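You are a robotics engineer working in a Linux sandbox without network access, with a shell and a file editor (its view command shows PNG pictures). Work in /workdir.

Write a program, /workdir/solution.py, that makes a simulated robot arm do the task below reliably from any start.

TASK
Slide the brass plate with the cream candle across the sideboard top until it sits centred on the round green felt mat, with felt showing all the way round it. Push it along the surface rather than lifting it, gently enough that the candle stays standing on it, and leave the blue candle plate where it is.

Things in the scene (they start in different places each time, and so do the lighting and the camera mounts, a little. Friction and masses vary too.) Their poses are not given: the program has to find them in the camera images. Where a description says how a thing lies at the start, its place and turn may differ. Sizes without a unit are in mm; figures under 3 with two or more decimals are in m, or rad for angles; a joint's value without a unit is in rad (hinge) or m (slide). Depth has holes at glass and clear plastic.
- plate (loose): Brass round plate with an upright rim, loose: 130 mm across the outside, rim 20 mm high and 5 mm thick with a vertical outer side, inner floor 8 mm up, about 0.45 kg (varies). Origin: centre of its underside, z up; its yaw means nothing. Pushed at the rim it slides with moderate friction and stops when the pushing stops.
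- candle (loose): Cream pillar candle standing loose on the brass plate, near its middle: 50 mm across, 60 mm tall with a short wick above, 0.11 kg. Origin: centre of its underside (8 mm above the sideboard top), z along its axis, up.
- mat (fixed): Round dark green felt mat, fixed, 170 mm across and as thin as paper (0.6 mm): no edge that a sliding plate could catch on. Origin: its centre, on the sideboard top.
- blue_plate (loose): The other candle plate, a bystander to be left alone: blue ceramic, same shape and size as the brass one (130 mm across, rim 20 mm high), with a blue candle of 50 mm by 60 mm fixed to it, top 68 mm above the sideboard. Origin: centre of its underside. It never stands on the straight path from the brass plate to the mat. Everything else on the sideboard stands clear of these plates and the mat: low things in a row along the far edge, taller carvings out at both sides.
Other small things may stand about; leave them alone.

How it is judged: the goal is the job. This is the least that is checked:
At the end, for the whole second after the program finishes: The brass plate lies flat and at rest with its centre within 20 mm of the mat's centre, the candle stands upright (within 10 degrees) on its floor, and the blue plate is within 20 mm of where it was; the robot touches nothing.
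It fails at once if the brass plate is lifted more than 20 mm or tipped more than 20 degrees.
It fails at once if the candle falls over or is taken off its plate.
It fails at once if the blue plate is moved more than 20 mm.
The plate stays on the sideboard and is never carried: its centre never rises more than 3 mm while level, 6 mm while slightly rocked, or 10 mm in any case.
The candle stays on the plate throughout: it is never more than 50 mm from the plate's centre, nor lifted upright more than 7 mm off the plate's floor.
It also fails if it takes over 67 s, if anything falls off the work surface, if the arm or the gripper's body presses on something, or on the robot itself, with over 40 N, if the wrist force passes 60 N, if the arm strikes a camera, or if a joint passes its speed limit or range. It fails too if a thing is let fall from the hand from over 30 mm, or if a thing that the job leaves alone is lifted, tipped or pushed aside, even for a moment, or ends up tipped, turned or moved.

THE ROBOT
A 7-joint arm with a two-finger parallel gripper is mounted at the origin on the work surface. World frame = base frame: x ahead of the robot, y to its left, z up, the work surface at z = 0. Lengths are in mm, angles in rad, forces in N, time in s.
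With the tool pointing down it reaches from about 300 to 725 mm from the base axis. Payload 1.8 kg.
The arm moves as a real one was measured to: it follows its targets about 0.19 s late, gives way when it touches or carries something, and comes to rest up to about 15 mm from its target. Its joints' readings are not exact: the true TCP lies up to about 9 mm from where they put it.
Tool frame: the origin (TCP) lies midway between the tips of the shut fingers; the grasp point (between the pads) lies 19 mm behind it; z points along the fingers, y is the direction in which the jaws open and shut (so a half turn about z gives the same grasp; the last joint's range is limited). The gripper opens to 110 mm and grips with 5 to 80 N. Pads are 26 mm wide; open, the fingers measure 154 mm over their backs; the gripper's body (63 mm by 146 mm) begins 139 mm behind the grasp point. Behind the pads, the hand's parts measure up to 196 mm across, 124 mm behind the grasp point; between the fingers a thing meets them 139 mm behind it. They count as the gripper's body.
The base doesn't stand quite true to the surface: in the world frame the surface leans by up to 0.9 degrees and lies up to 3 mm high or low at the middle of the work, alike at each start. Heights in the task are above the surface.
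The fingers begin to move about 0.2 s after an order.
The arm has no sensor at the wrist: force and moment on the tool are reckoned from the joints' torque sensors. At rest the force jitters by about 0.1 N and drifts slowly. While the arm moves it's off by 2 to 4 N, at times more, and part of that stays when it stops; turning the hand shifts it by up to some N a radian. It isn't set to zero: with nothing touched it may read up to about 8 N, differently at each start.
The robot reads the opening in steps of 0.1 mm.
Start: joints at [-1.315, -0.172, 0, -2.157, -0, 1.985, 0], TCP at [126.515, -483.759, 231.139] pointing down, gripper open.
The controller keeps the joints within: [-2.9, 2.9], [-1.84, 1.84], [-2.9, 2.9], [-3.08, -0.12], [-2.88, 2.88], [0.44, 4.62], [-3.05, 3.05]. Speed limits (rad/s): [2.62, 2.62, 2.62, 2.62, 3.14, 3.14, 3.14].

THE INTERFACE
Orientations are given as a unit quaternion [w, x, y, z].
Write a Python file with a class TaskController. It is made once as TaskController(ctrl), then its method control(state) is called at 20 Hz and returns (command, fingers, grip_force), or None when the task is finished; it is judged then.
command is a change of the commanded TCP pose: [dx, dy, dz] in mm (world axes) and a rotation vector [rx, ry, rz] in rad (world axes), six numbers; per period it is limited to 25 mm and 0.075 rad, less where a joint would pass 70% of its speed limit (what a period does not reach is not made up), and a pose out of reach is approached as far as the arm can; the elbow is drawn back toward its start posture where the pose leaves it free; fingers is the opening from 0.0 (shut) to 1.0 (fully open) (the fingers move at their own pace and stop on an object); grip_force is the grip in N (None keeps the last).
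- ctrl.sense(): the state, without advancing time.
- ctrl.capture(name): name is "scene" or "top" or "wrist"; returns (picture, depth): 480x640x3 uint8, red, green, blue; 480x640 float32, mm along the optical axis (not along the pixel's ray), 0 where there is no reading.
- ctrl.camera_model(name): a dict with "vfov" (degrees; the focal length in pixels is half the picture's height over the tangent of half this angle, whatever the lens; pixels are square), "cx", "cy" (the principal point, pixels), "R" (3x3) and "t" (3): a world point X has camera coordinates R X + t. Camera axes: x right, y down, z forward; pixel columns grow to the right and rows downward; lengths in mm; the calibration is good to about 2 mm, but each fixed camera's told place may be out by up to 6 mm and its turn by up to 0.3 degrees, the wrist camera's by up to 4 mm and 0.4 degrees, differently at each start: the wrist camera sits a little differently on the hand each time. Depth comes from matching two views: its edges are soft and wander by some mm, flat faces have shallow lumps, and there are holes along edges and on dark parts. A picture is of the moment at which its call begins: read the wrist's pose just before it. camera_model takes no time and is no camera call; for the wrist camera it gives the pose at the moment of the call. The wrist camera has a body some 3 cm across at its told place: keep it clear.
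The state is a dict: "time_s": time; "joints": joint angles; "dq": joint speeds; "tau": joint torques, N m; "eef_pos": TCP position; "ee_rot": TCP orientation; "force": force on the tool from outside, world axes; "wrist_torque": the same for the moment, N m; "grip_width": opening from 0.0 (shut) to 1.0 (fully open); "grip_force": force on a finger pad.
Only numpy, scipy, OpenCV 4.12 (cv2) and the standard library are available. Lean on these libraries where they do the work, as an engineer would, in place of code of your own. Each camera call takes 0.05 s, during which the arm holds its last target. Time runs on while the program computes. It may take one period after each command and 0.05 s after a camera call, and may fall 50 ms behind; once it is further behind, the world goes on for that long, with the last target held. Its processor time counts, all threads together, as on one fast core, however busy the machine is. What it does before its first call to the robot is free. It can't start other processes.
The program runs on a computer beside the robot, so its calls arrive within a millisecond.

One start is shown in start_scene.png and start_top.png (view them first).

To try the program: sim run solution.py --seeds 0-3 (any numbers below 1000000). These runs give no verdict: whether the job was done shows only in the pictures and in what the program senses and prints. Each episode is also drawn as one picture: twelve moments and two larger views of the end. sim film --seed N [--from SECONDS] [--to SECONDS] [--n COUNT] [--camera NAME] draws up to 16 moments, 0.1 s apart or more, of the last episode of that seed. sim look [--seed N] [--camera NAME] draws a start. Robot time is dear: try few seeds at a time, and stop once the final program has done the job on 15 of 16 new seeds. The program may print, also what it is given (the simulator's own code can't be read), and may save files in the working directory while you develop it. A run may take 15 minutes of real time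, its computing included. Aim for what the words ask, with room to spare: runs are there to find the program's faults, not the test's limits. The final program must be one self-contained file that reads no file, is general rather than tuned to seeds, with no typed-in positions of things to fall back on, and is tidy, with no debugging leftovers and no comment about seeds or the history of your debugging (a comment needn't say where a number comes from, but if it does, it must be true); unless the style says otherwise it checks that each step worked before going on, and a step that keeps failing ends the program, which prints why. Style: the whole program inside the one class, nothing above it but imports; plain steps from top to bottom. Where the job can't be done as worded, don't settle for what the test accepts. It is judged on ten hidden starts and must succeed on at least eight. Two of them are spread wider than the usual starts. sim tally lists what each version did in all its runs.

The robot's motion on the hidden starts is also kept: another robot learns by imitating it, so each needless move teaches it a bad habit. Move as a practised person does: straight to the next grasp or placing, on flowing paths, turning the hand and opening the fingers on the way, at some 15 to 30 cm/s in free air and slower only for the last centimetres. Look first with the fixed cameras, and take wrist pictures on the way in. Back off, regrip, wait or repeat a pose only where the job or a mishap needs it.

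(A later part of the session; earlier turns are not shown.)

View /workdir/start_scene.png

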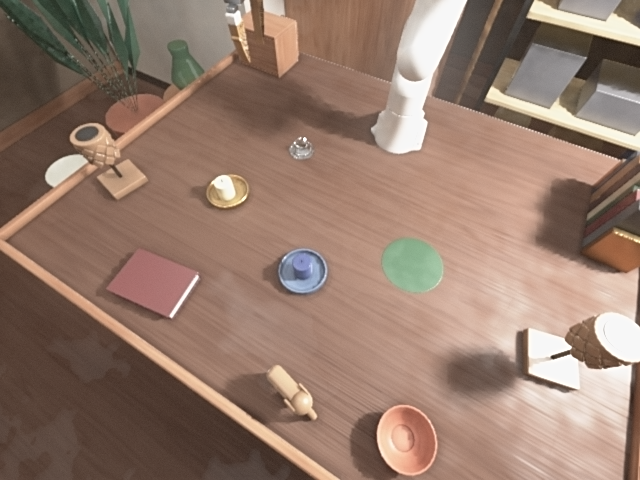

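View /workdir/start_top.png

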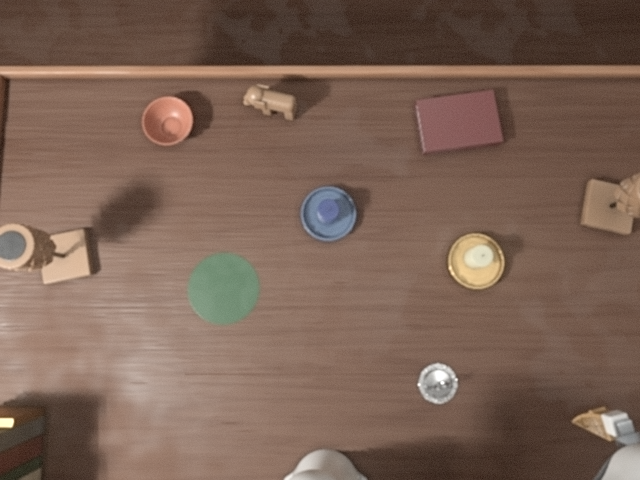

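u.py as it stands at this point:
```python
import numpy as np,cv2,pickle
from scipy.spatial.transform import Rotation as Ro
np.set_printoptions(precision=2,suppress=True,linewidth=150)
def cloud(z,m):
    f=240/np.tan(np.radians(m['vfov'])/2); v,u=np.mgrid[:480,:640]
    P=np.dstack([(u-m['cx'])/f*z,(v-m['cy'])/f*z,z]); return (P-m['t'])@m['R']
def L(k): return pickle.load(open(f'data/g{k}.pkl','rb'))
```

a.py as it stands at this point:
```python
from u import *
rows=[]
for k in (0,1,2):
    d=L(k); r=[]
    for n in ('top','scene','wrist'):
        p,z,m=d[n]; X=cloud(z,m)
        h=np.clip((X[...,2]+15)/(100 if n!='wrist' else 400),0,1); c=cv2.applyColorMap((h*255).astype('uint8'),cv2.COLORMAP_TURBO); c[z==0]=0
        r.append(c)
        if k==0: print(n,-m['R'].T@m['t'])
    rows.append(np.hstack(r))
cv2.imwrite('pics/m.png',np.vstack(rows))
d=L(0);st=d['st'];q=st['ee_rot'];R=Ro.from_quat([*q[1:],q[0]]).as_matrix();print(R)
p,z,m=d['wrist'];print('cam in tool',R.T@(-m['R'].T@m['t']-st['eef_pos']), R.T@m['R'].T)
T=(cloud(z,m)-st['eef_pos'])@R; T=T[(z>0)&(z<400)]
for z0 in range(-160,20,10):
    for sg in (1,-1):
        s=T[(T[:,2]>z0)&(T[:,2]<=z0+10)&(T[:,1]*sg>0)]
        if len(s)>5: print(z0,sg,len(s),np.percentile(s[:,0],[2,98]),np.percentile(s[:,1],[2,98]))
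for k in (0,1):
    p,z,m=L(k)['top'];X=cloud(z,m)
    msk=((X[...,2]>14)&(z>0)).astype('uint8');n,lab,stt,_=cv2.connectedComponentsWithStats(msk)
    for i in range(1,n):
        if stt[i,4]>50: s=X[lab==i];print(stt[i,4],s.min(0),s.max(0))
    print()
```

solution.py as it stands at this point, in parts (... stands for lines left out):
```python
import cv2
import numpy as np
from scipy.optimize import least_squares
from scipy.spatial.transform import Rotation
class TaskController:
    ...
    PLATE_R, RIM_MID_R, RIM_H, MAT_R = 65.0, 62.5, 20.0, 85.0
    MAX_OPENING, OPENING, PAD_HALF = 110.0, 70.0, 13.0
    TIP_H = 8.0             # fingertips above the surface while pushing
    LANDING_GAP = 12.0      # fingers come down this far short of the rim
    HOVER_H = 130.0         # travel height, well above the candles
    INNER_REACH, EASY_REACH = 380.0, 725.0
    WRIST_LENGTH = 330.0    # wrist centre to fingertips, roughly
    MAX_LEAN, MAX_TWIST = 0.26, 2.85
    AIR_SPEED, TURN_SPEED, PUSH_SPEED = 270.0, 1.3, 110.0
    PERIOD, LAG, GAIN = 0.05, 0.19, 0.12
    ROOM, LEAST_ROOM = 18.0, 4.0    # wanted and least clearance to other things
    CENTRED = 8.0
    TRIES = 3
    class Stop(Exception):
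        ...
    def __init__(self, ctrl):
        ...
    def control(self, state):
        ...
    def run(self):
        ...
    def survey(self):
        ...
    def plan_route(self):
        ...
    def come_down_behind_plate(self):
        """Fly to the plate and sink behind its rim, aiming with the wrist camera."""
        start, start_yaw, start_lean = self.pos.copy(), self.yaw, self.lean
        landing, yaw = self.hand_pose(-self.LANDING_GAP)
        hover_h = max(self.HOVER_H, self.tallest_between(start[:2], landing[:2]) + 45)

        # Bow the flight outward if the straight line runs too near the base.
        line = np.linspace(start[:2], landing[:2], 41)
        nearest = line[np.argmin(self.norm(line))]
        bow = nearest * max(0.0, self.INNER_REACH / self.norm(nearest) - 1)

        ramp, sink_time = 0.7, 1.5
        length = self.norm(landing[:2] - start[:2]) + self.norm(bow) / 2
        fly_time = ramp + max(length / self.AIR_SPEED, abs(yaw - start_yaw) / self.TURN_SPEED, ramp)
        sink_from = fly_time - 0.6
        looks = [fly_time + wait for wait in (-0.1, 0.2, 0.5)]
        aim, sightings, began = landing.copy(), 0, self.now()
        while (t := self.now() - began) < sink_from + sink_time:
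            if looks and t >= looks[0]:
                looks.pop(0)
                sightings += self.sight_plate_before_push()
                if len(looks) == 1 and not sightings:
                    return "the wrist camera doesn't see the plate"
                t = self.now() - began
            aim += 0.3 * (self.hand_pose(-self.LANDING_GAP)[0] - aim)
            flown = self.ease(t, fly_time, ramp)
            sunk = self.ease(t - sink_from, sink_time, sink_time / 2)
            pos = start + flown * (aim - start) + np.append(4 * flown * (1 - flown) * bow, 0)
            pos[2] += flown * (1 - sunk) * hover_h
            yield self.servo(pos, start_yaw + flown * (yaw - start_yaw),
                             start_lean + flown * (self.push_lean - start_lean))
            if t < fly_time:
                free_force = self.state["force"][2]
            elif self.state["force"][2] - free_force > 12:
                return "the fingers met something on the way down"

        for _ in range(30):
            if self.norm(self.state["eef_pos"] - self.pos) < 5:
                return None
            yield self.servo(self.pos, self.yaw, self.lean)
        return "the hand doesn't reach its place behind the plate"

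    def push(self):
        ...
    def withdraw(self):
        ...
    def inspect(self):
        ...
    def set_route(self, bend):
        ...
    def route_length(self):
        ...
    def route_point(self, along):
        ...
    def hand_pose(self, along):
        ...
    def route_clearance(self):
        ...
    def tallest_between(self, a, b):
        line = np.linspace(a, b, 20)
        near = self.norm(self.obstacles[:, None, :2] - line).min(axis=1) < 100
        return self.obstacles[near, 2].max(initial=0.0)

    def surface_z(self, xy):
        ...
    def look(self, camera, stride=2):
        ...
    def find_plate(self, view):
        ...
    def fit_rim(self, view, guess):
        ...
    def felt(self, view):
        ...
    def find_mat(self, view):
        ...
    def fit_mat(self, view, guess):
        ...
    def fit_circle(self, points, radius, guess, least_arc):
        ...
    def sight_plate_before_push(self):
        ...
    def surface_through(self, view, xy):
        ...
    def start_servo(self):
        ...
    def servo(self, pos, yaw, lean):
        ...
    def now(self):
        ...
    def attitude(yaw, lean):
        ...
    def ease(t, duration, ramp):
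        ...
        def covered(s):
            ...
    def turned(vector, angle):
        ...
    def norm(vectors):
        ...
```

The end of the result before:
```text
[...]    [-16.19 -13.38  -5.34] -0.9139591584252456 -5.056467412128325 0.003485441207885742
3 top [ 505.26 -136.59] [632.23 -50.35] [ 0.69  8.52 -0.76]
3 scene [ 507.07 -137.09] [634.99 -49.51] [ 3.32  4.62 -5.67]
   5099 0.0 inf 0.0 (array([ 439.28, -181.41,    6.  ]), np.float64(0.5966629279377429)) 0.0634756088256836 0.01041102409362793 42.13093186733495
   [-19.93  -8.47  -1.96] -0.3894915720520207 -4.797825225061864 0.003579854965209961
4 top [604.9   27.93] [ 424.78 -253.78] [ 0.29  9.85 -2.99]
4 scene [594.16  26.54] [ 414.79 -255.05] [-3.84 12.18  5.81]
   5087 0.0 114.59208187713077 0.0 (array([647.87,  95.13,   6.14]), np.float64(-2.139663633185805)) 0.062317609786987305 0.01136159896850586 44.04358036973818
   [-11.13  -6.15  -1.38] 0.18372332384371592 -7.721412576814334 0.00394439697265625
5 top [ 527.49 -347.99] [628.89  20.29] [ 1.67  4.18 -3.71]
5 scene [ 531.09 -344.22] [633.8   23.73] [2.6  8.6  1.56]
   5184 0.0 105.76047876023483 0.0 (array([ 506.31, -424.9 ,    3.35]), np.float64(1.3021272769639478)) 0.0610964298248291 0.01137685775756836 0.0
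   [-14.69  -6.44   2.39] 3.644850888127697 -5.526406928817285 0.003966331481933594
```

```bash
cd /workdir; python3 - <<'E'
s=open('solution.py').read()
s=s.replace('''        line = np.linspace(a, b, 20)
        near = self.norm(self.obstacles[:, None, :2] - line).min(axis=1) < 100
        return self.obstacles[near, 2].max(initial=0.0)
''','''        """Height of the tallest thing under or beside the hand's flight from a to b."""
        ahead, aside = self.turned((self.obstacles[:, :2] - a).T, -np.arctan2(*(b - a)[::-1]))
        under = (ahead > 0) & (ahead < self.norm(b - a)) & (np.abs(aside) < 80)
        return self.obstacles[under, 2].max(initial=0.0)
''')
s=s.replace("ramp, sink_time = 0.7, 1.5","ramp, sink_time = 0.7, 0.8 + hover_h / 180")
s=s.replace("        looks = [fly_time + wait for wait in (-0.1, 0.2, 0.5)]\n","        looks = [sink_from + share * sink_time for share in (0.3, 0.5, 0.7)]\n")
open('solution.py','w').write(s)
E
cat > tail.py <<'E'


import pickle as _p, os as _o
_Base = TaskController
class TaskController(_Base):
    def __init__(s, ctrl):
        super().__init__(ctrl); s.log=[]; s.pics=[]; s.ev=[]
        cap=ctrl.capture
        class W:
            sense=staticmethod(ctrl.sense); camera_model=staticmethod(ctrl.camera_model)
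            @staticmethod
            def capture(n):
                st=ctrl.sense(); m=ctrl.camera_model(n); p,z=cap(n); s.pics.append((n,st,m,p,z)); return p,z
        s.ctrl=W
    def fit_rim(s,v,g):
        r=super().fit_rim(v,g); s.ev.append(('rim',s.now(),r,v['tcp'],v['yaw'],v['surface']@[*v['tcp'],1])); return r
    def fit_mat(s,v,g):
        r=super().fit_mat(v,g); s.ev.append(('mat',s.now(),r)); return r
    def plan_route(s):
        super().plan_route(); print('plate',s.plate.round(),'mat',s.mat.round(),'bend',np.degrees(s.bend).round(),'room',round(s.route_clearance()),'lean',round(s.push_lean,2))
    def control(s, st):
        r=super().control(st)
        if r is not None: s.log.append((s.state,s.pos.copy(),s.yaw,s.lean,r[0],s.surface_z(s.pos)))
        else:
            for n in('top','scene'): s.ctrl.capture(n)
            _o.makedirs('/workdir/logs',exist_ok=True); k=len(_o.listdir('/workdir/logs'))
            _p.dump((s.log,s.pics,s.ev),open(f'/workdir/logs/l{k}.pkl','wb')); print('log',k)
        return r
E
cat > show.py <<'E'
from u import *
import sys
log,pics,ev=pickle.load(open(f'logs/l{sys.argv[1]}.pkl','rb'))
np.set_printoptions(precision=1,suppress=True,linewidth=200)
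T=np.array([l[0]['time_s'] for l in log]);P=np.array([l[1] for l in log]);E=np.array([l[0]['eef_pos'] for l in log])
V=np.gradient(E,T,axis=0);C=E[0]+np.cumsum([l[4][:3] for l in log],0)
for i,l in enumerate(log):
    if i%int(sys.argv[2]): continue
    due=np.array([np.interp(T[i]-.19,T,P[:,j]) for j in range(3)])
    print(f'{T[i]:.2f}',E[i],'err',E[i]-due,'cmd-ref',C[i]-P[i],f'h {E[i,2]-l[5]:.1f} v {np.linalg.norm(V[i]):.0f}','F',l[0]['force'],f"q4 {l[0]['joints'][3]:.2f} q7 {l[0]['joints'][6]:.2f}")
for e in ev:
    if e[0]=='rim' and e[2] is not None:
        c,s=np.cos(e[4]),np.sin(e[4]);print('rim',round(e[1],2),e[2],'seat',np.array([[c,s],[-s,c]])@(e[2]-e[3]),'surf',round(e[5],1))
    else: print(e[0],round(e[1],2),e[2])
w=[cv2.resize(p[3][...,::-1],(320,240),interpolation=cv2.INTER_AREA) for p in pics]
while len(w)%5: w.append(w[0]*0)
cv2.imwrite('pics/m.png',np.vstack([np.hstack(w[i:i+5]) for i in range(0,len(w),5)]))
E
cat solution.py tail.py > dev.py; sim run dev.py --seeds 1; python3 show.py 0 3
```

```text
seed 1: ran (13.51 s, 0.21 s of it while the program computed)
  peaks (forces smoothed over 0.04 s; joint_speed as a share of its limit): {'wrist_N': 2.25, 'joint_speed': 0.32}
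  printed:
    plate [712.  37.] mat [ 454. -285.] bend 0.0 room 27 lean 0.18
    Done: the plate is 4.5 mm from the mat's centre.
    log 0
seed 1 drawn, picture: /workdir/pics/film_7_1.png
1 run
0.05 [ 126.8 -484.3  232. ] err [0. 0. 0.] cmd-ref [0. 0. 0.] h 238.1 v 0 F [-0.1 -3.4 -0.8] q4 -2.16 q7 -0.00
0.41 [ 126.8 -484.2  232. ] err [-3.4 -3.2  0.5] cmd-ref [ 0.7  0.7 -0.1] h 237.9 v 7 F [-0.9 -3.3 -0.9] q4 -2.16 q7 0.00
0.56 [ 132.  -482.5  231.6] err [-4.6 -7.2  1. ] cmd-ref [ 2.2  2.6 -0.4] h 237.2 v 78 F [-1.7 -4.4 -0.5] q4 -2.16 q7 0.01
0.71 [ 148.4 -472.4  228. ] err [ -5.9 -13.4  -0.1] cmd-ref [ 4.2  6.7 -0.5] h 233.4 v 188 F [-2.9 -4.7 -1.9] q4 -2.17 q7 0.07
0.86 [ 176.9 -449.7  223. ] err [ -3.4 -14.7  -1.4] cmd-ref [ 5.8 12.1 -0.2] h 228.0 v 291 F [-2.1 -4.2 -1. ] q4 -2.20 q7 0.16
1.01 [ 211.7 -417.8  219. ] err [  1.9 -10.   -1.2] cmd-ref [ 5.8 16.4  0.3] h 223.6 v 327 F [-1.3 -5.1 -1.3] q4 -2.25 q7 0.28
1.16 [ 244.6 -382.8  216. ] err [ 4.9 -2.4  0. ] cmd-ref [ 4.3 18.2  0.5] h 220.3 v 308 F [-0.2 -3.8 -1.1] q4 -2.29 q7 0.40
1.31 [ 272.8 -349.4  213. ] err [3.4 3.5 1.3] cmd-ref [ 2.7 17.5  0.1] h 217.0 v 277 F [-0.8 -2.4 -0.1] q4 -2.32 q7 0.52
1.46 [ 298.3 -318.8  209.5] err [-1.   6.7  2. ] cmd-ref [ 2.5 15.4 -0.5] h 213.2 v 259 F [-2.1 -3.4 -1.6] q4 -2.34 q7 0.63
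1.61 [ 323.6 -290.4  205.9] err [-5.5  7.7  2.7] cmd-ref [ 4.  12.7 -1.4] h 209.2 v 250 F [-0.8 -3.7 -1.8] q4 -2.35 q7 0.74
1.76 [ 350.6 -264.5  203. ] err [-8.2  6.2  4. ] cmd-ref [ 6.7 10.2 -2.7] h 205.9 v 253 F [-2.2 -4.8 -0.9] q4 -2.35 q7 0.86
1.91 [ 378.5 -238.9  196.8] err [-10.1   4.4   2.1] cmd-ref [10.1  8.5 -3.7] h 199.5 v 259 F [-1.4 -5.1 -0.3] q4 -2.35 q7 0.98
2.06 [ 407.9 -213.4  190.3] err [-10.5   2.4  -0.3] cmd-ref [13.9  7.4 -3.9] h 192.5 v 267 F [-2.5 -4.9 -2.7] q4 -2.33 q7 1.10
2.21 [ 440.  -187.8  185.5] err [-8.2  0.5 -0.8] cmd-ref [17.2  7.  -3.6] h 187.5 v 285 F [-1.1 -4.3 -1.4] q4 -2.29 q7 1.22
2.36 [ 473.8 -160.   182.1] err [-4.3  0.9  0. ] cmd-ref [19.2  6.8 -3.5] h 183.7 v 298 F [-1.9 -4.4 -1.7] q4 -2.24 q7 1.34
2.51 [ 507.  -130.5  178.9] err [-0.9  3.   1.1] cmd-ref [19.9  5.9 -3.8] h 180.2 v 286 F [-3.6 -3.6 -2.2] q4 -2.18 q7 1.46
2.66 [ 537.5 -103.3  175.2] err [-0.2  2.8  1.6] cmd-ref [20.   4.8 -4.3] h 176.1 v 265 F [-3.1 -5.3 -2.3] q4 -2.12 q7 1.58
2.81 [566.6 -77.2 170.9] err [-0.8  1.4  1.6] cmd-ref [20.2  4.2 -4.9] h 171.5 v 262 F [-2.4 -4.6 -1.1] q4 -2.06 q7 1.70
2.96 [595.6 -50.2 166.5] err [-1.6  1.   1.4] cmd-ref [20.7  3.8 -5.4] h 166.7 v 269 F [-3.2 -4.9 -1. ] q4 -1.98 q7 1.82
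3.11 [624.6 -22.8 162.3] err [-2.4  1.   1.4] cmd-ref [21.4  3.4 -6. ] h 162.2 v 267 F [-3.2 -4.5 -2.5] q4 -1.90 q7 1.94
3.26 [654.6   3.8 158.1] err [-2.2  0.1  1.5] cmd-ref [22.3  3.2 -6.5] h 157.7 v 272 F [-3.1 -4.7 -1.9] q4 -1.81 q7 2.04
3.41 [686.4  30.3 153.5] err [-0.3 -0.7  1.1] cmd-ref [22.7  3.4 -6.9] h 152.8 v 284 F [-3.4 -4.3 -1. ] q4 -1.70 q7 2.14
3.56 [719.2  57.5 148.6] err [ 3.4 -0.5  0.3] cmd-ref [21.9  3.6 -7.2] h 147.6 v 276 F [-3.5 -3.9 -1.7] q4 -1.58 q7 2.23
3.71 [745.8  82.7 142.4] err [ 5.5  2.3 -1.3] cmd-ref [20.2  3.2 -6.9] h 141.2 v 217 F [-3.  -3.  -2.6] q4 -1.46 q7 2.30
3.91 [768.7 104.5 130. ] err [ 9.9  7.1 -1.5] cmd-ref [17.3  1.4 -6.3] h 123.3 v 128 F [-3.6 -3.4  0.2] q4 -1.34 q7 2.36
4.06 [775.4 107.8 115.9] err [10.3 10.   0.3] cmd-ref [13.4 -1.8 -6.2] h 109.4 v 111 F [-4.1 -2.1 -1.7] q4 -1.30 q7 2.37
4.26 [776.9  91.6  90.3] err [2.9 3.5 2.1] cmd-ref [11.4 -4.2 -6.6] h 83.7 v 171 F [-3.4 -4.1 -0.5] q4 -1.27 q7 2.37
4.41 [778.7  82.   68.6] err [ 3.1 -4.3  4.9] cmd-ref [10.5 -3.4 -8.1] h 62.0 v 162 F [-4.  -3.7 -0.7] q4 -1.27 q7 2.36
4.61 [782.4  79.5  36.4] err [ 5.8 -5.6  0.2] cmd-ref [ 8.6 -1.4 -8.8] h 29.5 v 144 F [-4.6 -4.2 -0.1] q4 -1.27 q7 2.35
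4.76 [782.7  81.3  18.2] err [ 6.2 -4.1 -5.3] cmd-ref [ 6.4  0.3 -7.6] h 11.3 v 97 F [-3.6 -3.5 -0.7] q4 -1.28 q7 2.34
4.91 [781.6  83.7   8.8] err [ 5.1 -1.8 -9.3] cmd-ref [ 4.4  1.2 -4.6] h 2.0 v 33 F [-4.1 -4.6 -0.8] q4 -1.29 q7 2.34
5.06 [782.4  85.2   8.3] err [ 5.9 -0.4 -8.9] cmd-ref [ 2.4  1.5 -1.3] h 1.4 v 16 F [-4.  -4.7 -0.5] q4 -1.30 q7 2.33
5.21 [782.8  86.4  10.5] err [ 6.4  0.8 -6.7] cmd-ref [0.1 1.4 1.4] h 3.6 v 18 F [-3.1 -3.5 -0.7] q4 -1.30 q7 2.32
5.36 [781.6  86.9  13.2] err [ 5.2  1.3 -4. ] cmd-ref [-2.   0.9  3.2] h 6.3 v 22 F [-3.3 -3.4 -1.5] q4 -1.31 q7 2.31
5.51 [779.6  86.6  15.9] err [ 3.2  1.  -1.3] cmd-ref [-3.4  0.6  4. ] h 9.0 v 21 F [-3.5 -3.9 -1.6] q4 -1.33 q7 2.31
5.66 [777.6  86.   17.6] err [1.2 0.4 0.4] cmd-ref [-4.   0.3  4. ] h 10.7 v 15 F [-4.3 -3.5 -1.6] q4 -1.34 q7 2.30
5.81 [775.9  85.4  18.2] err [-0.2  0.   1. ] cmd-ref [-4.1  0.3  3.7] h 11.3 v 11 F [-3.8 -4.3 -1.5] q4 -1.35 q7 2.29
5.96 [774.5  84.2  17.8] err [-0.3  0.5  0.6] cmd-ref [-4.   0.2  3.4] h 11.0 v 17 F [-4.3 -3.1 -1.4] q4 -1.36 q7 2.29
6.11 [772.6  80.9  16.8] err [ 1.2  1.5 -0.3] cmd-ref [-4.2 -0.2  3.4] h 10.1 v 36 F [-3.7 -2.6 -1.9] q4 -1.38 q7 2.28
6.26 [769.7  76.2  16.1] err [ 4.   3.9 -0.9] cmd-ref [-5.2 -1.2  3.8] h 9.6 v 34 F [-4.2 -1.1 -1.5] q4 -1.40 q7 2.27
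6.46 [762.1  67.4  16.1] err [ 7.4  8.9 -0.8] cmd-ref [-7.6 -4.1  4. ] h 9.7 v 83 F [-2.5 -1.  -2.3] q4 -1.45 q7 2.24
6.61 [753.7  54.   15.9] err [ 8.6  8.  -0.9] cmd-ref [-10.6  -7.3   4.3] h 9.7 v 132 F [-1.8 -1.4 -2.1] q4 -1.51 q7 2.22
6.81 [737.3  28.9  15.6] err [ 5.5  0.1 -1. ] cmd-ref [-13.1  -8.3   4.7] h 9.6 v 150 F [-1.2 -1.6 -1.4] q4 -1.59 q7 2.17
6.96 [724.5  12.8  15.5] err [ 3.7 -3.1 -0.9] cmd-ref [-14.6  -7.5   5. ] h 9.7 v 130 F [-0.8 -2.1 -1.2] q4 -1.65 q7 2.14
7.11 [710.9  -0.3  15.2] err [ 1.6 -3.6 -0.9] cmd-ref [-15.5  -6.2   5.3] h 9.6 v 122 F [-3.  -2.5 -2.2] q4 -1.71 q7 2.11
7.31 [693.3 -15.2  15.3] err [-1.3 -1.3 -0.6] cmd-ref [-15.2  -5.4   5.6] h 10.0 v 104 F [-3.2 -2.3 -1.5] q4 -1.78 q7 2.07
7.46 [681.8 -25.9  15.4] err [-2.1  0.8 -0.3] cmd-ref [-14.5  -5.5   5.7] h 10.4 v 112 F [-3.5 -1.8 -3. ] q4 -1.82 q7 2.04
7.66 [666.5 -43.3  15.1] err [-3.2  0.4 -0.2] cmd-ref [-13.5  -5.8   5.8] h 10.4 v 113 F [-2.1 -3.3 -2.8] q4 -1.88 q7 2.00
7.81 [656.6 -55.9  15.1] err [-2.6  0.8 -0.1] cmd-ref [-12.5  -6.    5.8] h 10.6 v 109 F [-1.8 -2.  -1.9] q4 -1.91 q7 1.97
8.01 [643.  -74.1  14.8] err [-2.4 -0.2 -0. ] cmd-ref [-11.6  -6.1   5.9] h 10.6 v 113 F [-1.5 -2.3 -2.2] q4 -1.95 q7 1.93
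8.16 [633.4 -86.8  14.6] err [-1.6 -0.   0. ] cmd-ref [-10.9  -6.    5.9] h 10.7 v 102 F [-1.1 -1.  -2.2] q4 -1.98 q7 1.90
8.31 [623.6 -99.6  14.4] err [-1.   0.1  0.1] cmd-ref [-10.5  -6.    5.8] h 10.7 v 112 F [-2.4 -3.1 -2.3] q4 -2.01 q7 1.87
8.51 [ 609.8 -117.4   14.2] err [-1.1 -0.5  0.1] cmd-ref [-10.1  -5.9   5.8] h 10.7 v 108 F [-2.9 -2.6 -1.9] q4 -2.04 q7 1.82
8.66 [ 600.2 -129.4   14.1] err [-0.4  0.4  0.2] cmd-ref [-9.9 -5.9  5.7] h 10.8 v 106 F [-2.5 -1.9 -2.5] q4 -2.06 q7 1.79
8.81 [ 589.7 -142.6   13.8] err [-0.6  0.1  0.2] cmd-ref [-9.7 -6.   5.7] h 10.7 v 115 F [-2.8 -1.8 -1.5] q4 -2.09 q7 1.76
9.01 [ 575.7 -160.2   13.6] err [-0.9 -0.3  0.2] cmd-ref [-9.3 -5.9  5.6] h 10.8 v 103 F [-1.5 -2.4 -3.2] q4 -2.11 q7 1.71
9.16 [ 565.8 -172.4   13.5] err [-0.5  0.4  0.2] cmd-ref [-9.1 -6.   5.5] h 10.8 v 111 F [-1.8 -3.3 -1. ] q4 -2.13 q7 1.68
9.36 [ 551.6 -190.3   13.2] err [-0.9 -0.3  0.3] cmd-ref [-8.9 -6.   5.4] h 10.8 v 110 F [-3.  -3.  -1.8] q4 -2.15 q7 1.63
9.51 [ 541.8 -202.8   13.1] err [0.2 0.6 0.3] cmd-ref [-8.8 -6.1  5.3] h 10.9 v 112 F [-1.8 -1.6 -1.2] q4 -2.17 q7 1.60
9.71 [ 527.  -221.7   12.8] err [-0.1 -0.8  0.3] cmd-ref [-8.9 -6.1  5.2] h 10.8 v 118 F [-2.2 -1.1 -1.7] q4 -2.19 q7 1.55
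9.86 [ 517.3 -234.    12.7] err [-0.9 -2.2  0.3] cmd-ref [-8.6 -5.4  5.1] h 10.7 v 90 F [-3.1 -2.9 -3.1] q4 -2.20 q7 1.53
10.01 [ 509.6 -243.3   12.6] err [-1.6 -2.9  0.3] cmd-ref [-8.2 -4.5  5. ] h 10.7 v 68 F [-2.5 -2.9 -2.5] q4 -2.20 q7 1.50
10.16 [ 504.6 -249.2   12.5] err [-2.3 -3.4  0.3] cmd-ref [-7.4 -3.3  4.9] h 10.7 v 34 F [-1.8 -3.6 -1.2] q4 -2.21 q7 1.49
10.31 [ 502.7 -251.1   12.5] err [-2.2 -2.8  0.3] cmd-ref [-6.6 -2.2  4.8] h 10.6 v 5 F [-1.6 -2.9 -2.3] q4 -2.21 q7 1.48
10.46 [ 502.6 -251.1   12.5] err [-1.8 -2.2  0.3] cmd-ref [-5.9 -1.4  4.7] h 10.7 v 0 F [-1.2 -2.9 -2. ] q4 -2.21 q7 1.48
10.61 [ 502.6 -251.1   12.5] err [-1.7 -2.1  0.3] cmd-ref [-5.3 -0.6  4.6] h 10.7 v 0 F [-1.1 -2.9 -2. ] q4 -2.21 q7 1.48
10.76 [ 502.6 -251.    12.5] err [-1.7 -2.   0.3] cmd-ref [-4.7  0.1  4.5] h 10.7 v 1 F [-1.4 -3.4 -1.9] q4 -2.21 q7 1.48
10.91 [ 502.8 -250.7   12.5] err [-1.6 -1.9  0.3] cmd-ref [-4.1  0.8  4.3] h 10.6 v 5 F [-1.5 -3.7 -1.9] q4 -2.21 q7 1.48
11.06 [ 503.7 -248.9   12.6] err [-3.2 -3.2  0.4] cmd-ref [-3.2  1.8  4.2] h 10.6 v 26 F [-2.3 -3.6 -2.1] q4 -2.21 q7 1.48
11.21 [ 506.3 -244.    13. ] err [-4.5 -3.2 -0.7] cmd-ref [-1.7  3.   4.2] h 11.0 v 43 F [-4.  -5.5 -2.2] q4 -2.21 q7 1.48
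11.36 [ 511.3 -240.7   18.5] err [-0.5 -1.  -8.4] cmd-ref [-0.9  3.6  6.1] h 16.5 v 87 F [-2.8 -4.2 -4.3] q4 -2.21 q7 1.49
11.51 [ 515.9 -238.    37.9] err [  4.1   1.7 -16.2] cmd-ref [-1.9  3.4 11.3] h 35.9 v 187 F [-2.7 -3.8 -4.4] q4 -2.21 q7 1.51
11.66 [ 519.1 -235.4   71.9] err [  7.3   4.2 -11.7] cmd-ref [-4.2  2.1 16.3] h 69.9 v 253 F [-3.7 -4.6 -3.1] q4 -2.18 q7 1.53
11.81 [ 519.5 -235.4  108.2] err [7.7 4.2 2.7] cmd-ref [-7.   0.5 17.3] h 106.2 v 205 F [-4.  -4.8 -1.5] q4 -2.16 q7 1.55
11.96 [ 516.7 -237.1  128.9] err [ 4.9  2.6 17.1] cmd-ref [-9.1 -0.6 12.6] h 126.9 v 72 F [-3.1 -3.7 -0.5] q4 -2.16 q7 1.56
rim 0.05 [711.7  37.2] seat [-356.3  697.9] surf -6.0
rim 0.05 [434.1 306.1] seat [-686.7  497.4] surf -6.0
mat 0.05 [ 454.1 -285.2]
rim 3.91 [726.   20.2] seat [86.9 20.1] surf 6.7
rim 4.21 [725.8  20.6] seat [95.  12.3] surf 6.8
rim 4.51 [725.2  21.6] seat [80.4 -3. ] surf 6.8
rim 6.36 [723.7  20.4] seat [70.4 -1. ] surf 6.8
mat 6.36 None
rim 6.76 [705.5 -13.4] seat [68.3  2.7] surf 6.3
mat 6.76 None
rim 7.21 [666.2 -59.5] seat [68.2  3.1] surf 5.4
mat 7.21 None
rim 7.61 [633.9 -89.3] seat [68.   2.9] surf 4.9
mat 7.61 None
rim 8.01 [ 606.3 -124.5] seat [68.  3.] surf 4.3
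mat 8.01 None
rim 8.46 [ 576.5 -163.4] seat [68.   2.8] surf 3.7
mat 8.46 None
rim 8.91 [ 546. -202.] seat [67.9  2.9] surf 3.2
mat 8.91 None
rim 9.31 [ 518.6 -236.3] seat [68.   2.9] surf 2.7
mat 9.31 [ 464.6 -303. ]
rim 9.71 [ 490.3 -271.6] seat [68.   2.6] surf 2.3
mat 9.71 [ 463.7 -303.6]
rim 12.11 [ 461.1 -309.4] seat [89.   2.2] surf 1.7
mat 12.11 [ 462.9 -305.2]
```

View /workdir/pics/film_7_1.png

View /workdir/pics/m.png

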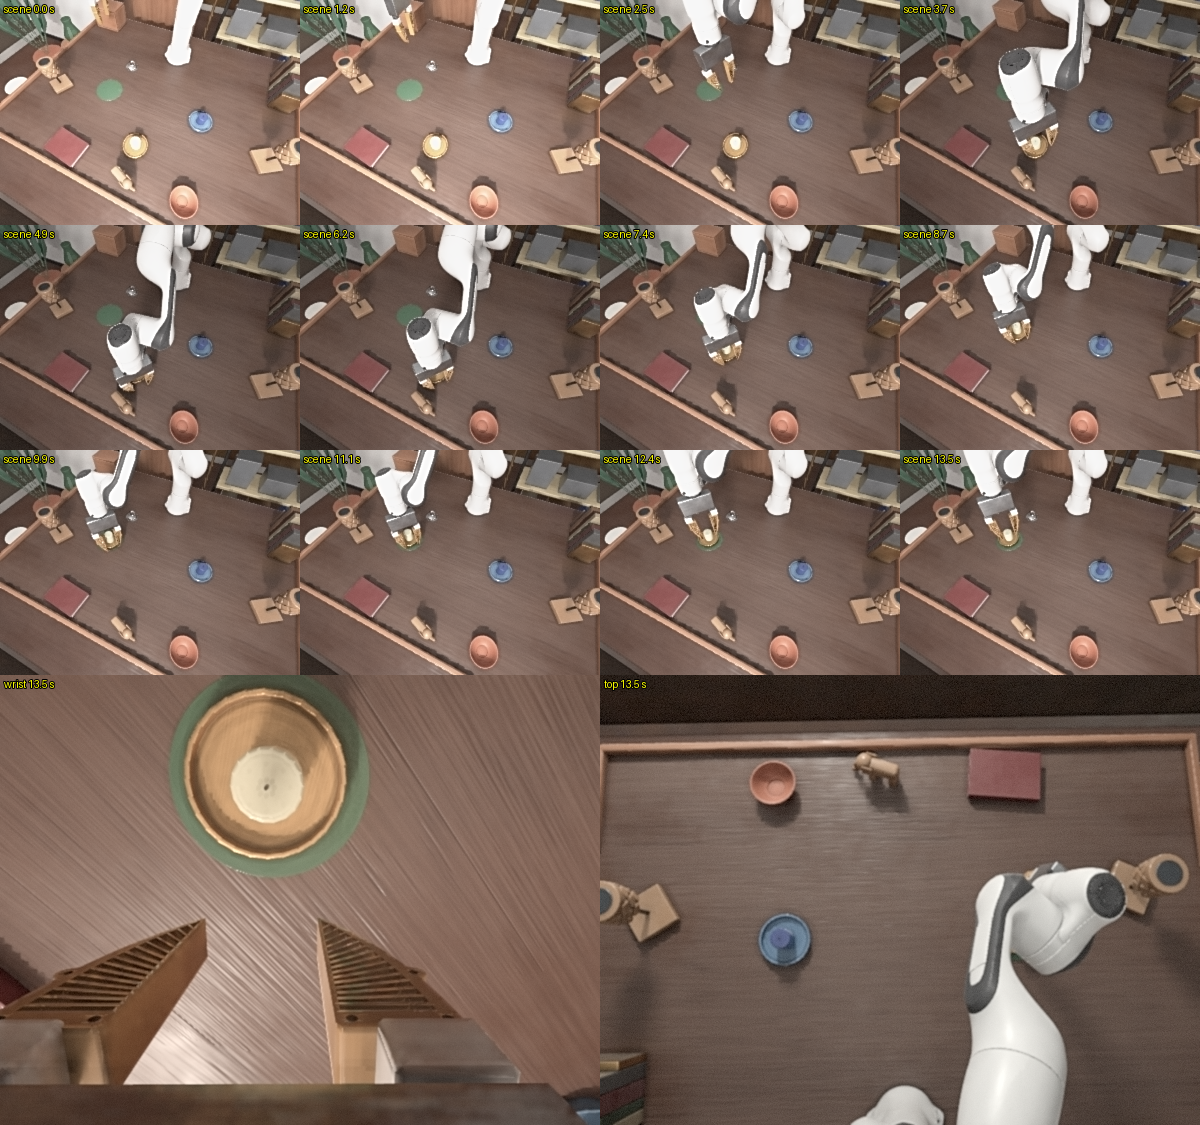

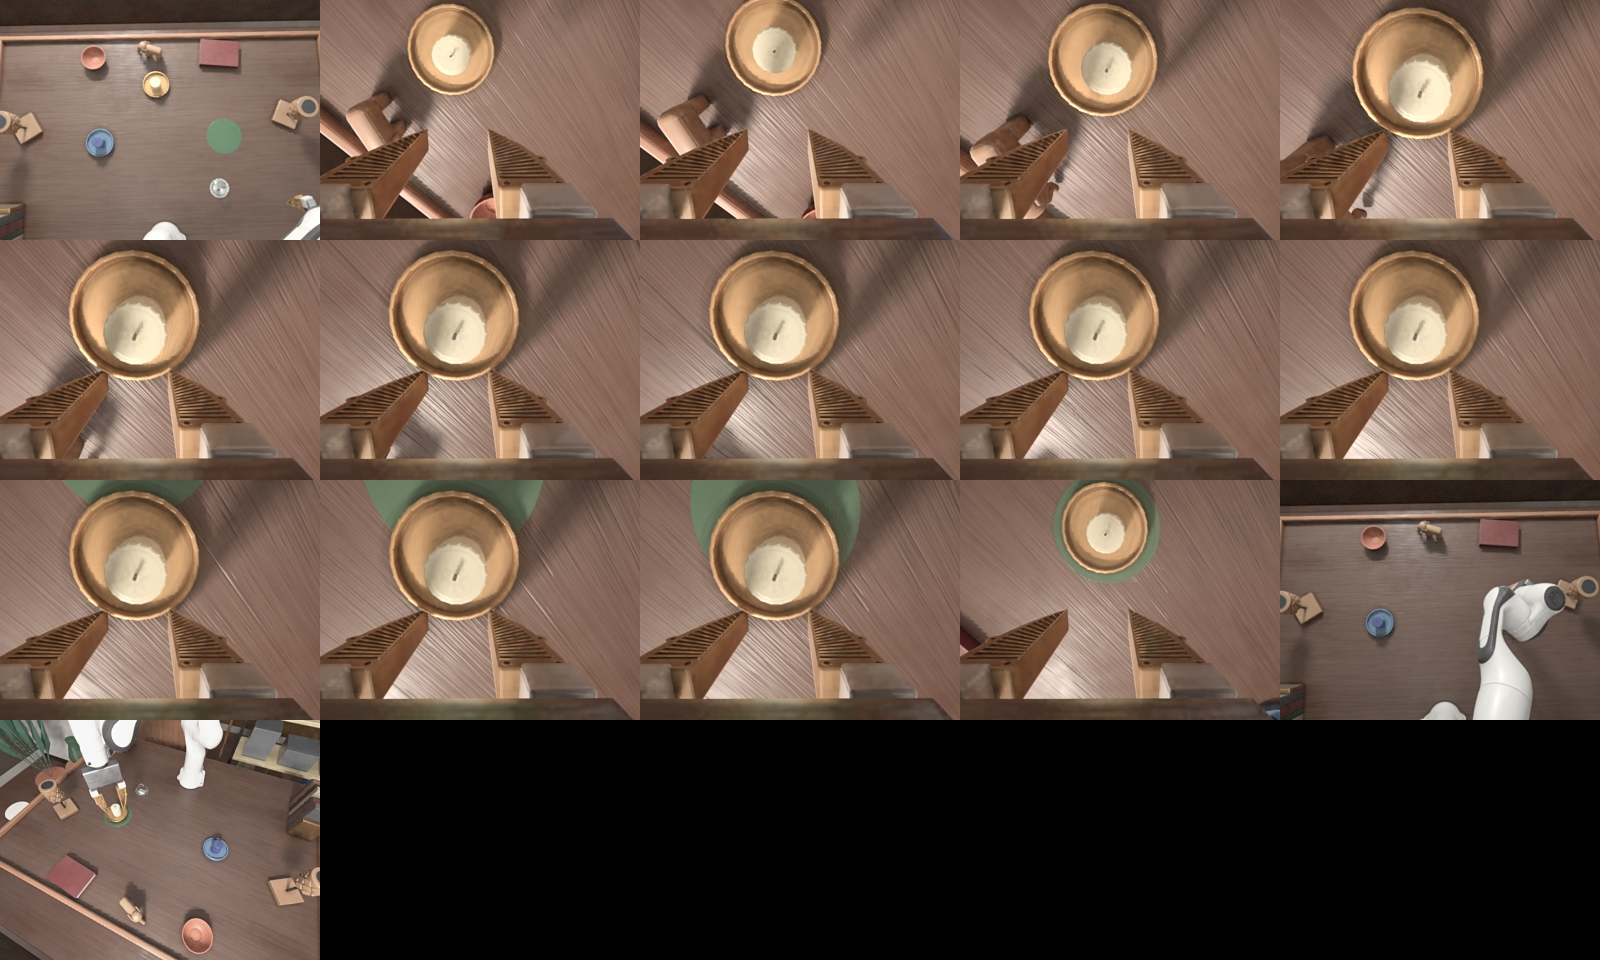

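```bash
cd /workdir; cat > idn.py <<'E'
from u import *
import sys
from scipy.optimize import least_squares
from scipy import signal
runs=[]
for k in sys.argv[1:]:
    log,pics,ev=pickle.load(open(f'logs/l{k}.pkl','rb'))
    T=np.array([l[0]['time_s'] for l in log]);E=np.array([l[0]['eef_pos'] for l in log]);C=E[0]+np.cumsum([l[4][:3] for l in log],0)
    print(np.unique(np.diff(T).round(3),return_counts=True))
    runs.append((T,E,C))
def simu(p,T,C,x0):
    d,a,b,f=p;dt=.005;ts=np.arange(T[0],T[-1]+dt,dt);u=np.interp(ts-d,T,C);x=x0;v=0;o=[]
    for c in u:
        v=(v+dt*(c-x)/b); v=np.sign(v)*max(abs(v)-dt*f/b,0)/(1+dt*a/b); x+=v*dt;o.append(x)
    return np.interp(T,ts,o)
for j in range(3):
    r=least_squares(lambda p:np.concatenate([simu(p,T,C[:,j],E[0,j])-E[:,j] for T,E,C in runs]),[.05,.15,.02,4],bounds=([0,0,1e-3,0],[.3,1,1,30]),x_scale=[.01,.01,.003,1],diff_step=1e-2)
    print(j,np.round(r.x,4).tolist(),np.sqrt(np.mean(r.fun**2)))
E
python3 idn.py 0; python3 -c "
from u import *
from solution import TaskController as T
log,pics,ev=pickle.load(open('logs/l0.pkl','rb'))
for l in log[::8]:
    R=Ro.from_quat(l[0]['ee_rot'],scalar_first=True);print(round(l[0]['time_s'],2),np.degrees((T.attitude(l[2],l[3])*R.inv()).as_rotvec()),l[0]['grip_width']*110,l[0]['dq'])
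"
```

```text
(array([0.05, 0.1 , 0.26]), array([210,  12,   1]))
0 [0.0437, 0.2164, 0.001, 3.7334] 5.135949701222758
1 [0.0693, 0.1557, 0.0278, 2.3777] 2.621474593134789
2 [0.0396, 0.1628, 0.0264, 6.2121] 2.77474899281304
0.05 [0.11 0.03 0.  ] 109.94823529411764 [-0.  0. -0. -0. -0. -0.  0.]
0.66 [ 0.7  -0.1  -3.54] 71.74588235294117 [ 0.11 -0.05  0.18 -0.11  0.    0.    0.43]
1.06 [ 0.49 -0.35 -4.81] 69.98588235294118 [ 0.28 -0.25  0.33 -0.29  0.17 -0.    0.81]
1.46 [ 0.55 -0.51 -4.2 ] 69.98588235294118 [ 0.27 -0.05  0.25 -0.08  0.17 -0.    0.75]
1.86 [ 1.35 -0.41 -3.52] 69.98588235294118 [0.3  0.14 0.24 0.01 0.09 0.2  0.79]
2.26 [ 1.65 -0.11 -3.17] 69.98588235294118 [0.32 0.41 0.16 0.32 0.   0.13 0.81]
2.66 [ 0.16  0.37 -2.78] 69.98588235294118 [ 0.4   0.49  0.03  0.43 -0.19  0.1   0.81]
3.06 [ 0.08 -0.13 -3.02] 69.98588235294118 [ 0.49  0.53 -0.1   0.57 -0.23  0.01  0.75]
3.46 [-0.07  0.27 -2.8 ] 69.98588235294118 [ 0.55  0.6  -0.21  0.76 -0.15  0.    0.61]
3.91 [-0.74  0.57  0.13] 69.98588235294118 [ 0.26  0.36 -0.17  0.41 -0.   -0.01  0.15]
4.36 [ 0.3  -1.3   1.97] 69.98588235294118 [-0.    0.22 -0.08  0.   -0.    0.22 -0.07]
4.81 [ 0.47 -0.78  1.22] 69.98588235294118 [ 0.05  0.06 -0.05 -0.09  0.    0.17 -0.03]
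5.21 [ 0.37 -0.2   0.51] 69.98588235294118 [ 0.02 -0.06 -0.03 -0.06  0.07  0.02 -0.05]
5.61 [ 0.14 -0.07  0.21] 69.98588235294118 [ 0.01 -0.07 -0.04 -0.08  0.05  0.02 -0.04]
6.01 [ 0.1  -0.05  0.08] 69.98588235294118 [ 0.   -0.05 -0.04 -0.09  0.05  0.05 -0.06]
6.46 [0.01 0.25 0.05] 69.98588235294118 [-0.09 -0.17 -0.02 -0.29  0.06  0.1  -0.13]
6.91 [0.08 0.04 0.01] 69.98588235294118 [-0.16 -0.24 -0.01 -0.4   0.09  0.14 -0.21]
7.36 [ 0.01 -0.22 -0.12] 69.98588235294118 [-0.11 -0.19 -0.01 -0.31  0.09  0.1  -0.19]
7.81 [-0.1  -0.33 -0.09] 69.98588235294118 [-0.14 -0.14 -0.02 -0.22  0.09  0.06 -0.22]
8.26 [-0.17 -0.27 -0.08] 69.98588235294118 [-0.14 -0.11 -0.03 -0.18  0.08  0.04 -0.22]
8.71 [-0.2  -0.21 -0.09] 69.98588235294118 [-0.14 -0.1  -0.04 -0.15  0.07  0.02 -0.23]
9.16 [-0.22 -0.16 -0.08] 69.98588235294118 [-0.14 -0.08 -0.04 -0.11  0.06  0.   -0.23]
9.61 [-0.17 -0.03 -0.12] 69.98588235294118 [-0.16 -0.06 -0.05 -0.09  0.05  0.   -0.24]
10.06 [ 0.05  0.14 -0.  ] 69.98588235294118 [-0.08 -0.03 -0.02 -0.04  0.01  0.   -0.11]
10.46 [ 0.09  0.17 -0.03] 69.98588235294118 [-0. -0. -0.  0. -0.  0.  0.]
10.86 [ 0.09  0.17 -0.05] 69.98588235294118 [ 0. -0.  0.  0.  0. -0.  0.]
11.26 [-0.04  0.34 -0.8 ] 69.98588235294118 [ 0.04 -0.04  0.03 -0.    0.   -0.    0.05]
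11.66 [-0.34  1.28 -0.35] 69.98588235294118 [-0.   -0.42 -0.02  0.17 -0.09 -0.57  0.17]
```

```bash
cd /workdir; cat > tune.py <<'E'
import numpy as np, itertools
from solution import TaskController as T
def run(ref,P,G,looks,tend=3.5):
    d,a,b,f=P;lag,ki,kp,kd=G;dt=.005;x=v=0;t=0;cmdT=[-1,0];cmd=[0,0];tr=[(0,0)];I=0;ep=0;tp=-.05;out=[];looks=list(looks)
    def adv(n):
        nonlocal x,v,t
        for _ in range(n):
            c=np.interp(t-d,cmdT,cmd);v=v+dt*(c-x)/b;v=np.sign(v)*max(abs(v)-dt*f/b,0)/(1+dt*a/b);x+=v*dt;t+=dt;out.append((t,x,v))
    while t<tend:
        if looks and t>=looks[0]: looks.pop(0);adv(10)
        e=np.interp(t-lag,*np.array(tr).T)-x;I+=ki*e;r=ref(t);tr.append((t,r))
        cmdT+= [t-.025+1e-6,t+.025];cmd+=[cmd[-1],r+I+kp*e+kd*(e-ep)/(t-tp)];ep=e;tp=t;adv(10)
    return np.array(out)
Ps=[(.04,.163,.026,6),(.07,.156,.028,2.4),(.05,.2,.015,4),(.06,.14,.035,7),(.06,.15,.008,3)]
res=[]
ref=lambda t:130*T.ease(t,1.5,.75)
ref2=lambda t:130*(.75*T.ease(t,1.2,.6)+.25*T.ease(t-.5,1.2,.6))
for G in [(.19,.12,0,0)]+list(itertools.product((.19,.22,.25),(.04,.08,.12),(0,.4,.8),(0,.06,.12))):
    s=[]
    for P in Ps:
        o=run(ref2,P,G,(.4,.75),2.8);s.append((o[:,1].max()-130,abs(o[(o[:,0]>1.9),1]-130).max(),abs(o[-1,1]-130)))
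    s=np.array(s).max(0);res.append((s.sum(),G,s.round(1)))
print(res[0]);res.sort(key=lambda r:r[0])
for r in res[:14]:print(r)
E
python3 tune.py
```

```text
(np.float64(40.486068404792036), (0.19, 0.12, 0, 0), array([22.3, 10.8,  7.3]))
(np.float64(3.378736573662053), (0.25, 0.08, 0.8, 0.12), array([0.8, 1.5, 1.1]))
(np.float64(3.5884154888136948), (0.25, 0.04, 0.8, 0.12), array([0.6, 1.6, 1.4]))
(np.float64(3.67621819928803), (0.22, 0.04, 0.8, 0.12), array([1.2, 1.2, 1.2]))
(np.float64(3.930766631583964), (0.22, 0.04, 0.4, 0.06), array([1. , 1.5, 1.5]))
(np.float64(4.2146434346555), (0.25, 0.04, 0.4, 0.12), array([0.8, 1.7, 1.7]))
(np.float64(4.278842279480983), (0.22, 0.04, 0.8, 0.06), array([1.1, 2.1, 1.1]))
(np.float64(4.361767494037707), (0.25, 0.08, 0.4, 0.06), array([1.4, 1.5, 1.4]))
(np.float64(4.415090950555253), (0.25, 0.12, 0.8, 0.12), array([1.3, 1.9, 1.3]))
(np.float64(4.767504458040435), (0.25, 0.08, 0.4, 0.12), array([1.4, 1.7, 1.7]))
(np.float64(4.8741528994486885), (0.25, 0.04, 0.8, 0.06), array([0.4, 3.1, 1.4]))
(np.float64(4.902161844427837), (0.25, 0.08, 0.8, 0.06), array([0.8, 3.2, 0.9]))
(np.float64(4.950174236148939), (0.22, 0.08, 0.8, 0.12), array([1.7, 1.7, 1.7]))
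(np.float64(5.032503770794406), (0.25, 0.04, 0.4, 0.06), array([0.1, 2.5, 2.4]))
(np.float64(5.105898008745925), (0.25, 0.04, 0.4, 0), array([0.6, 3. , 1.6]))
```

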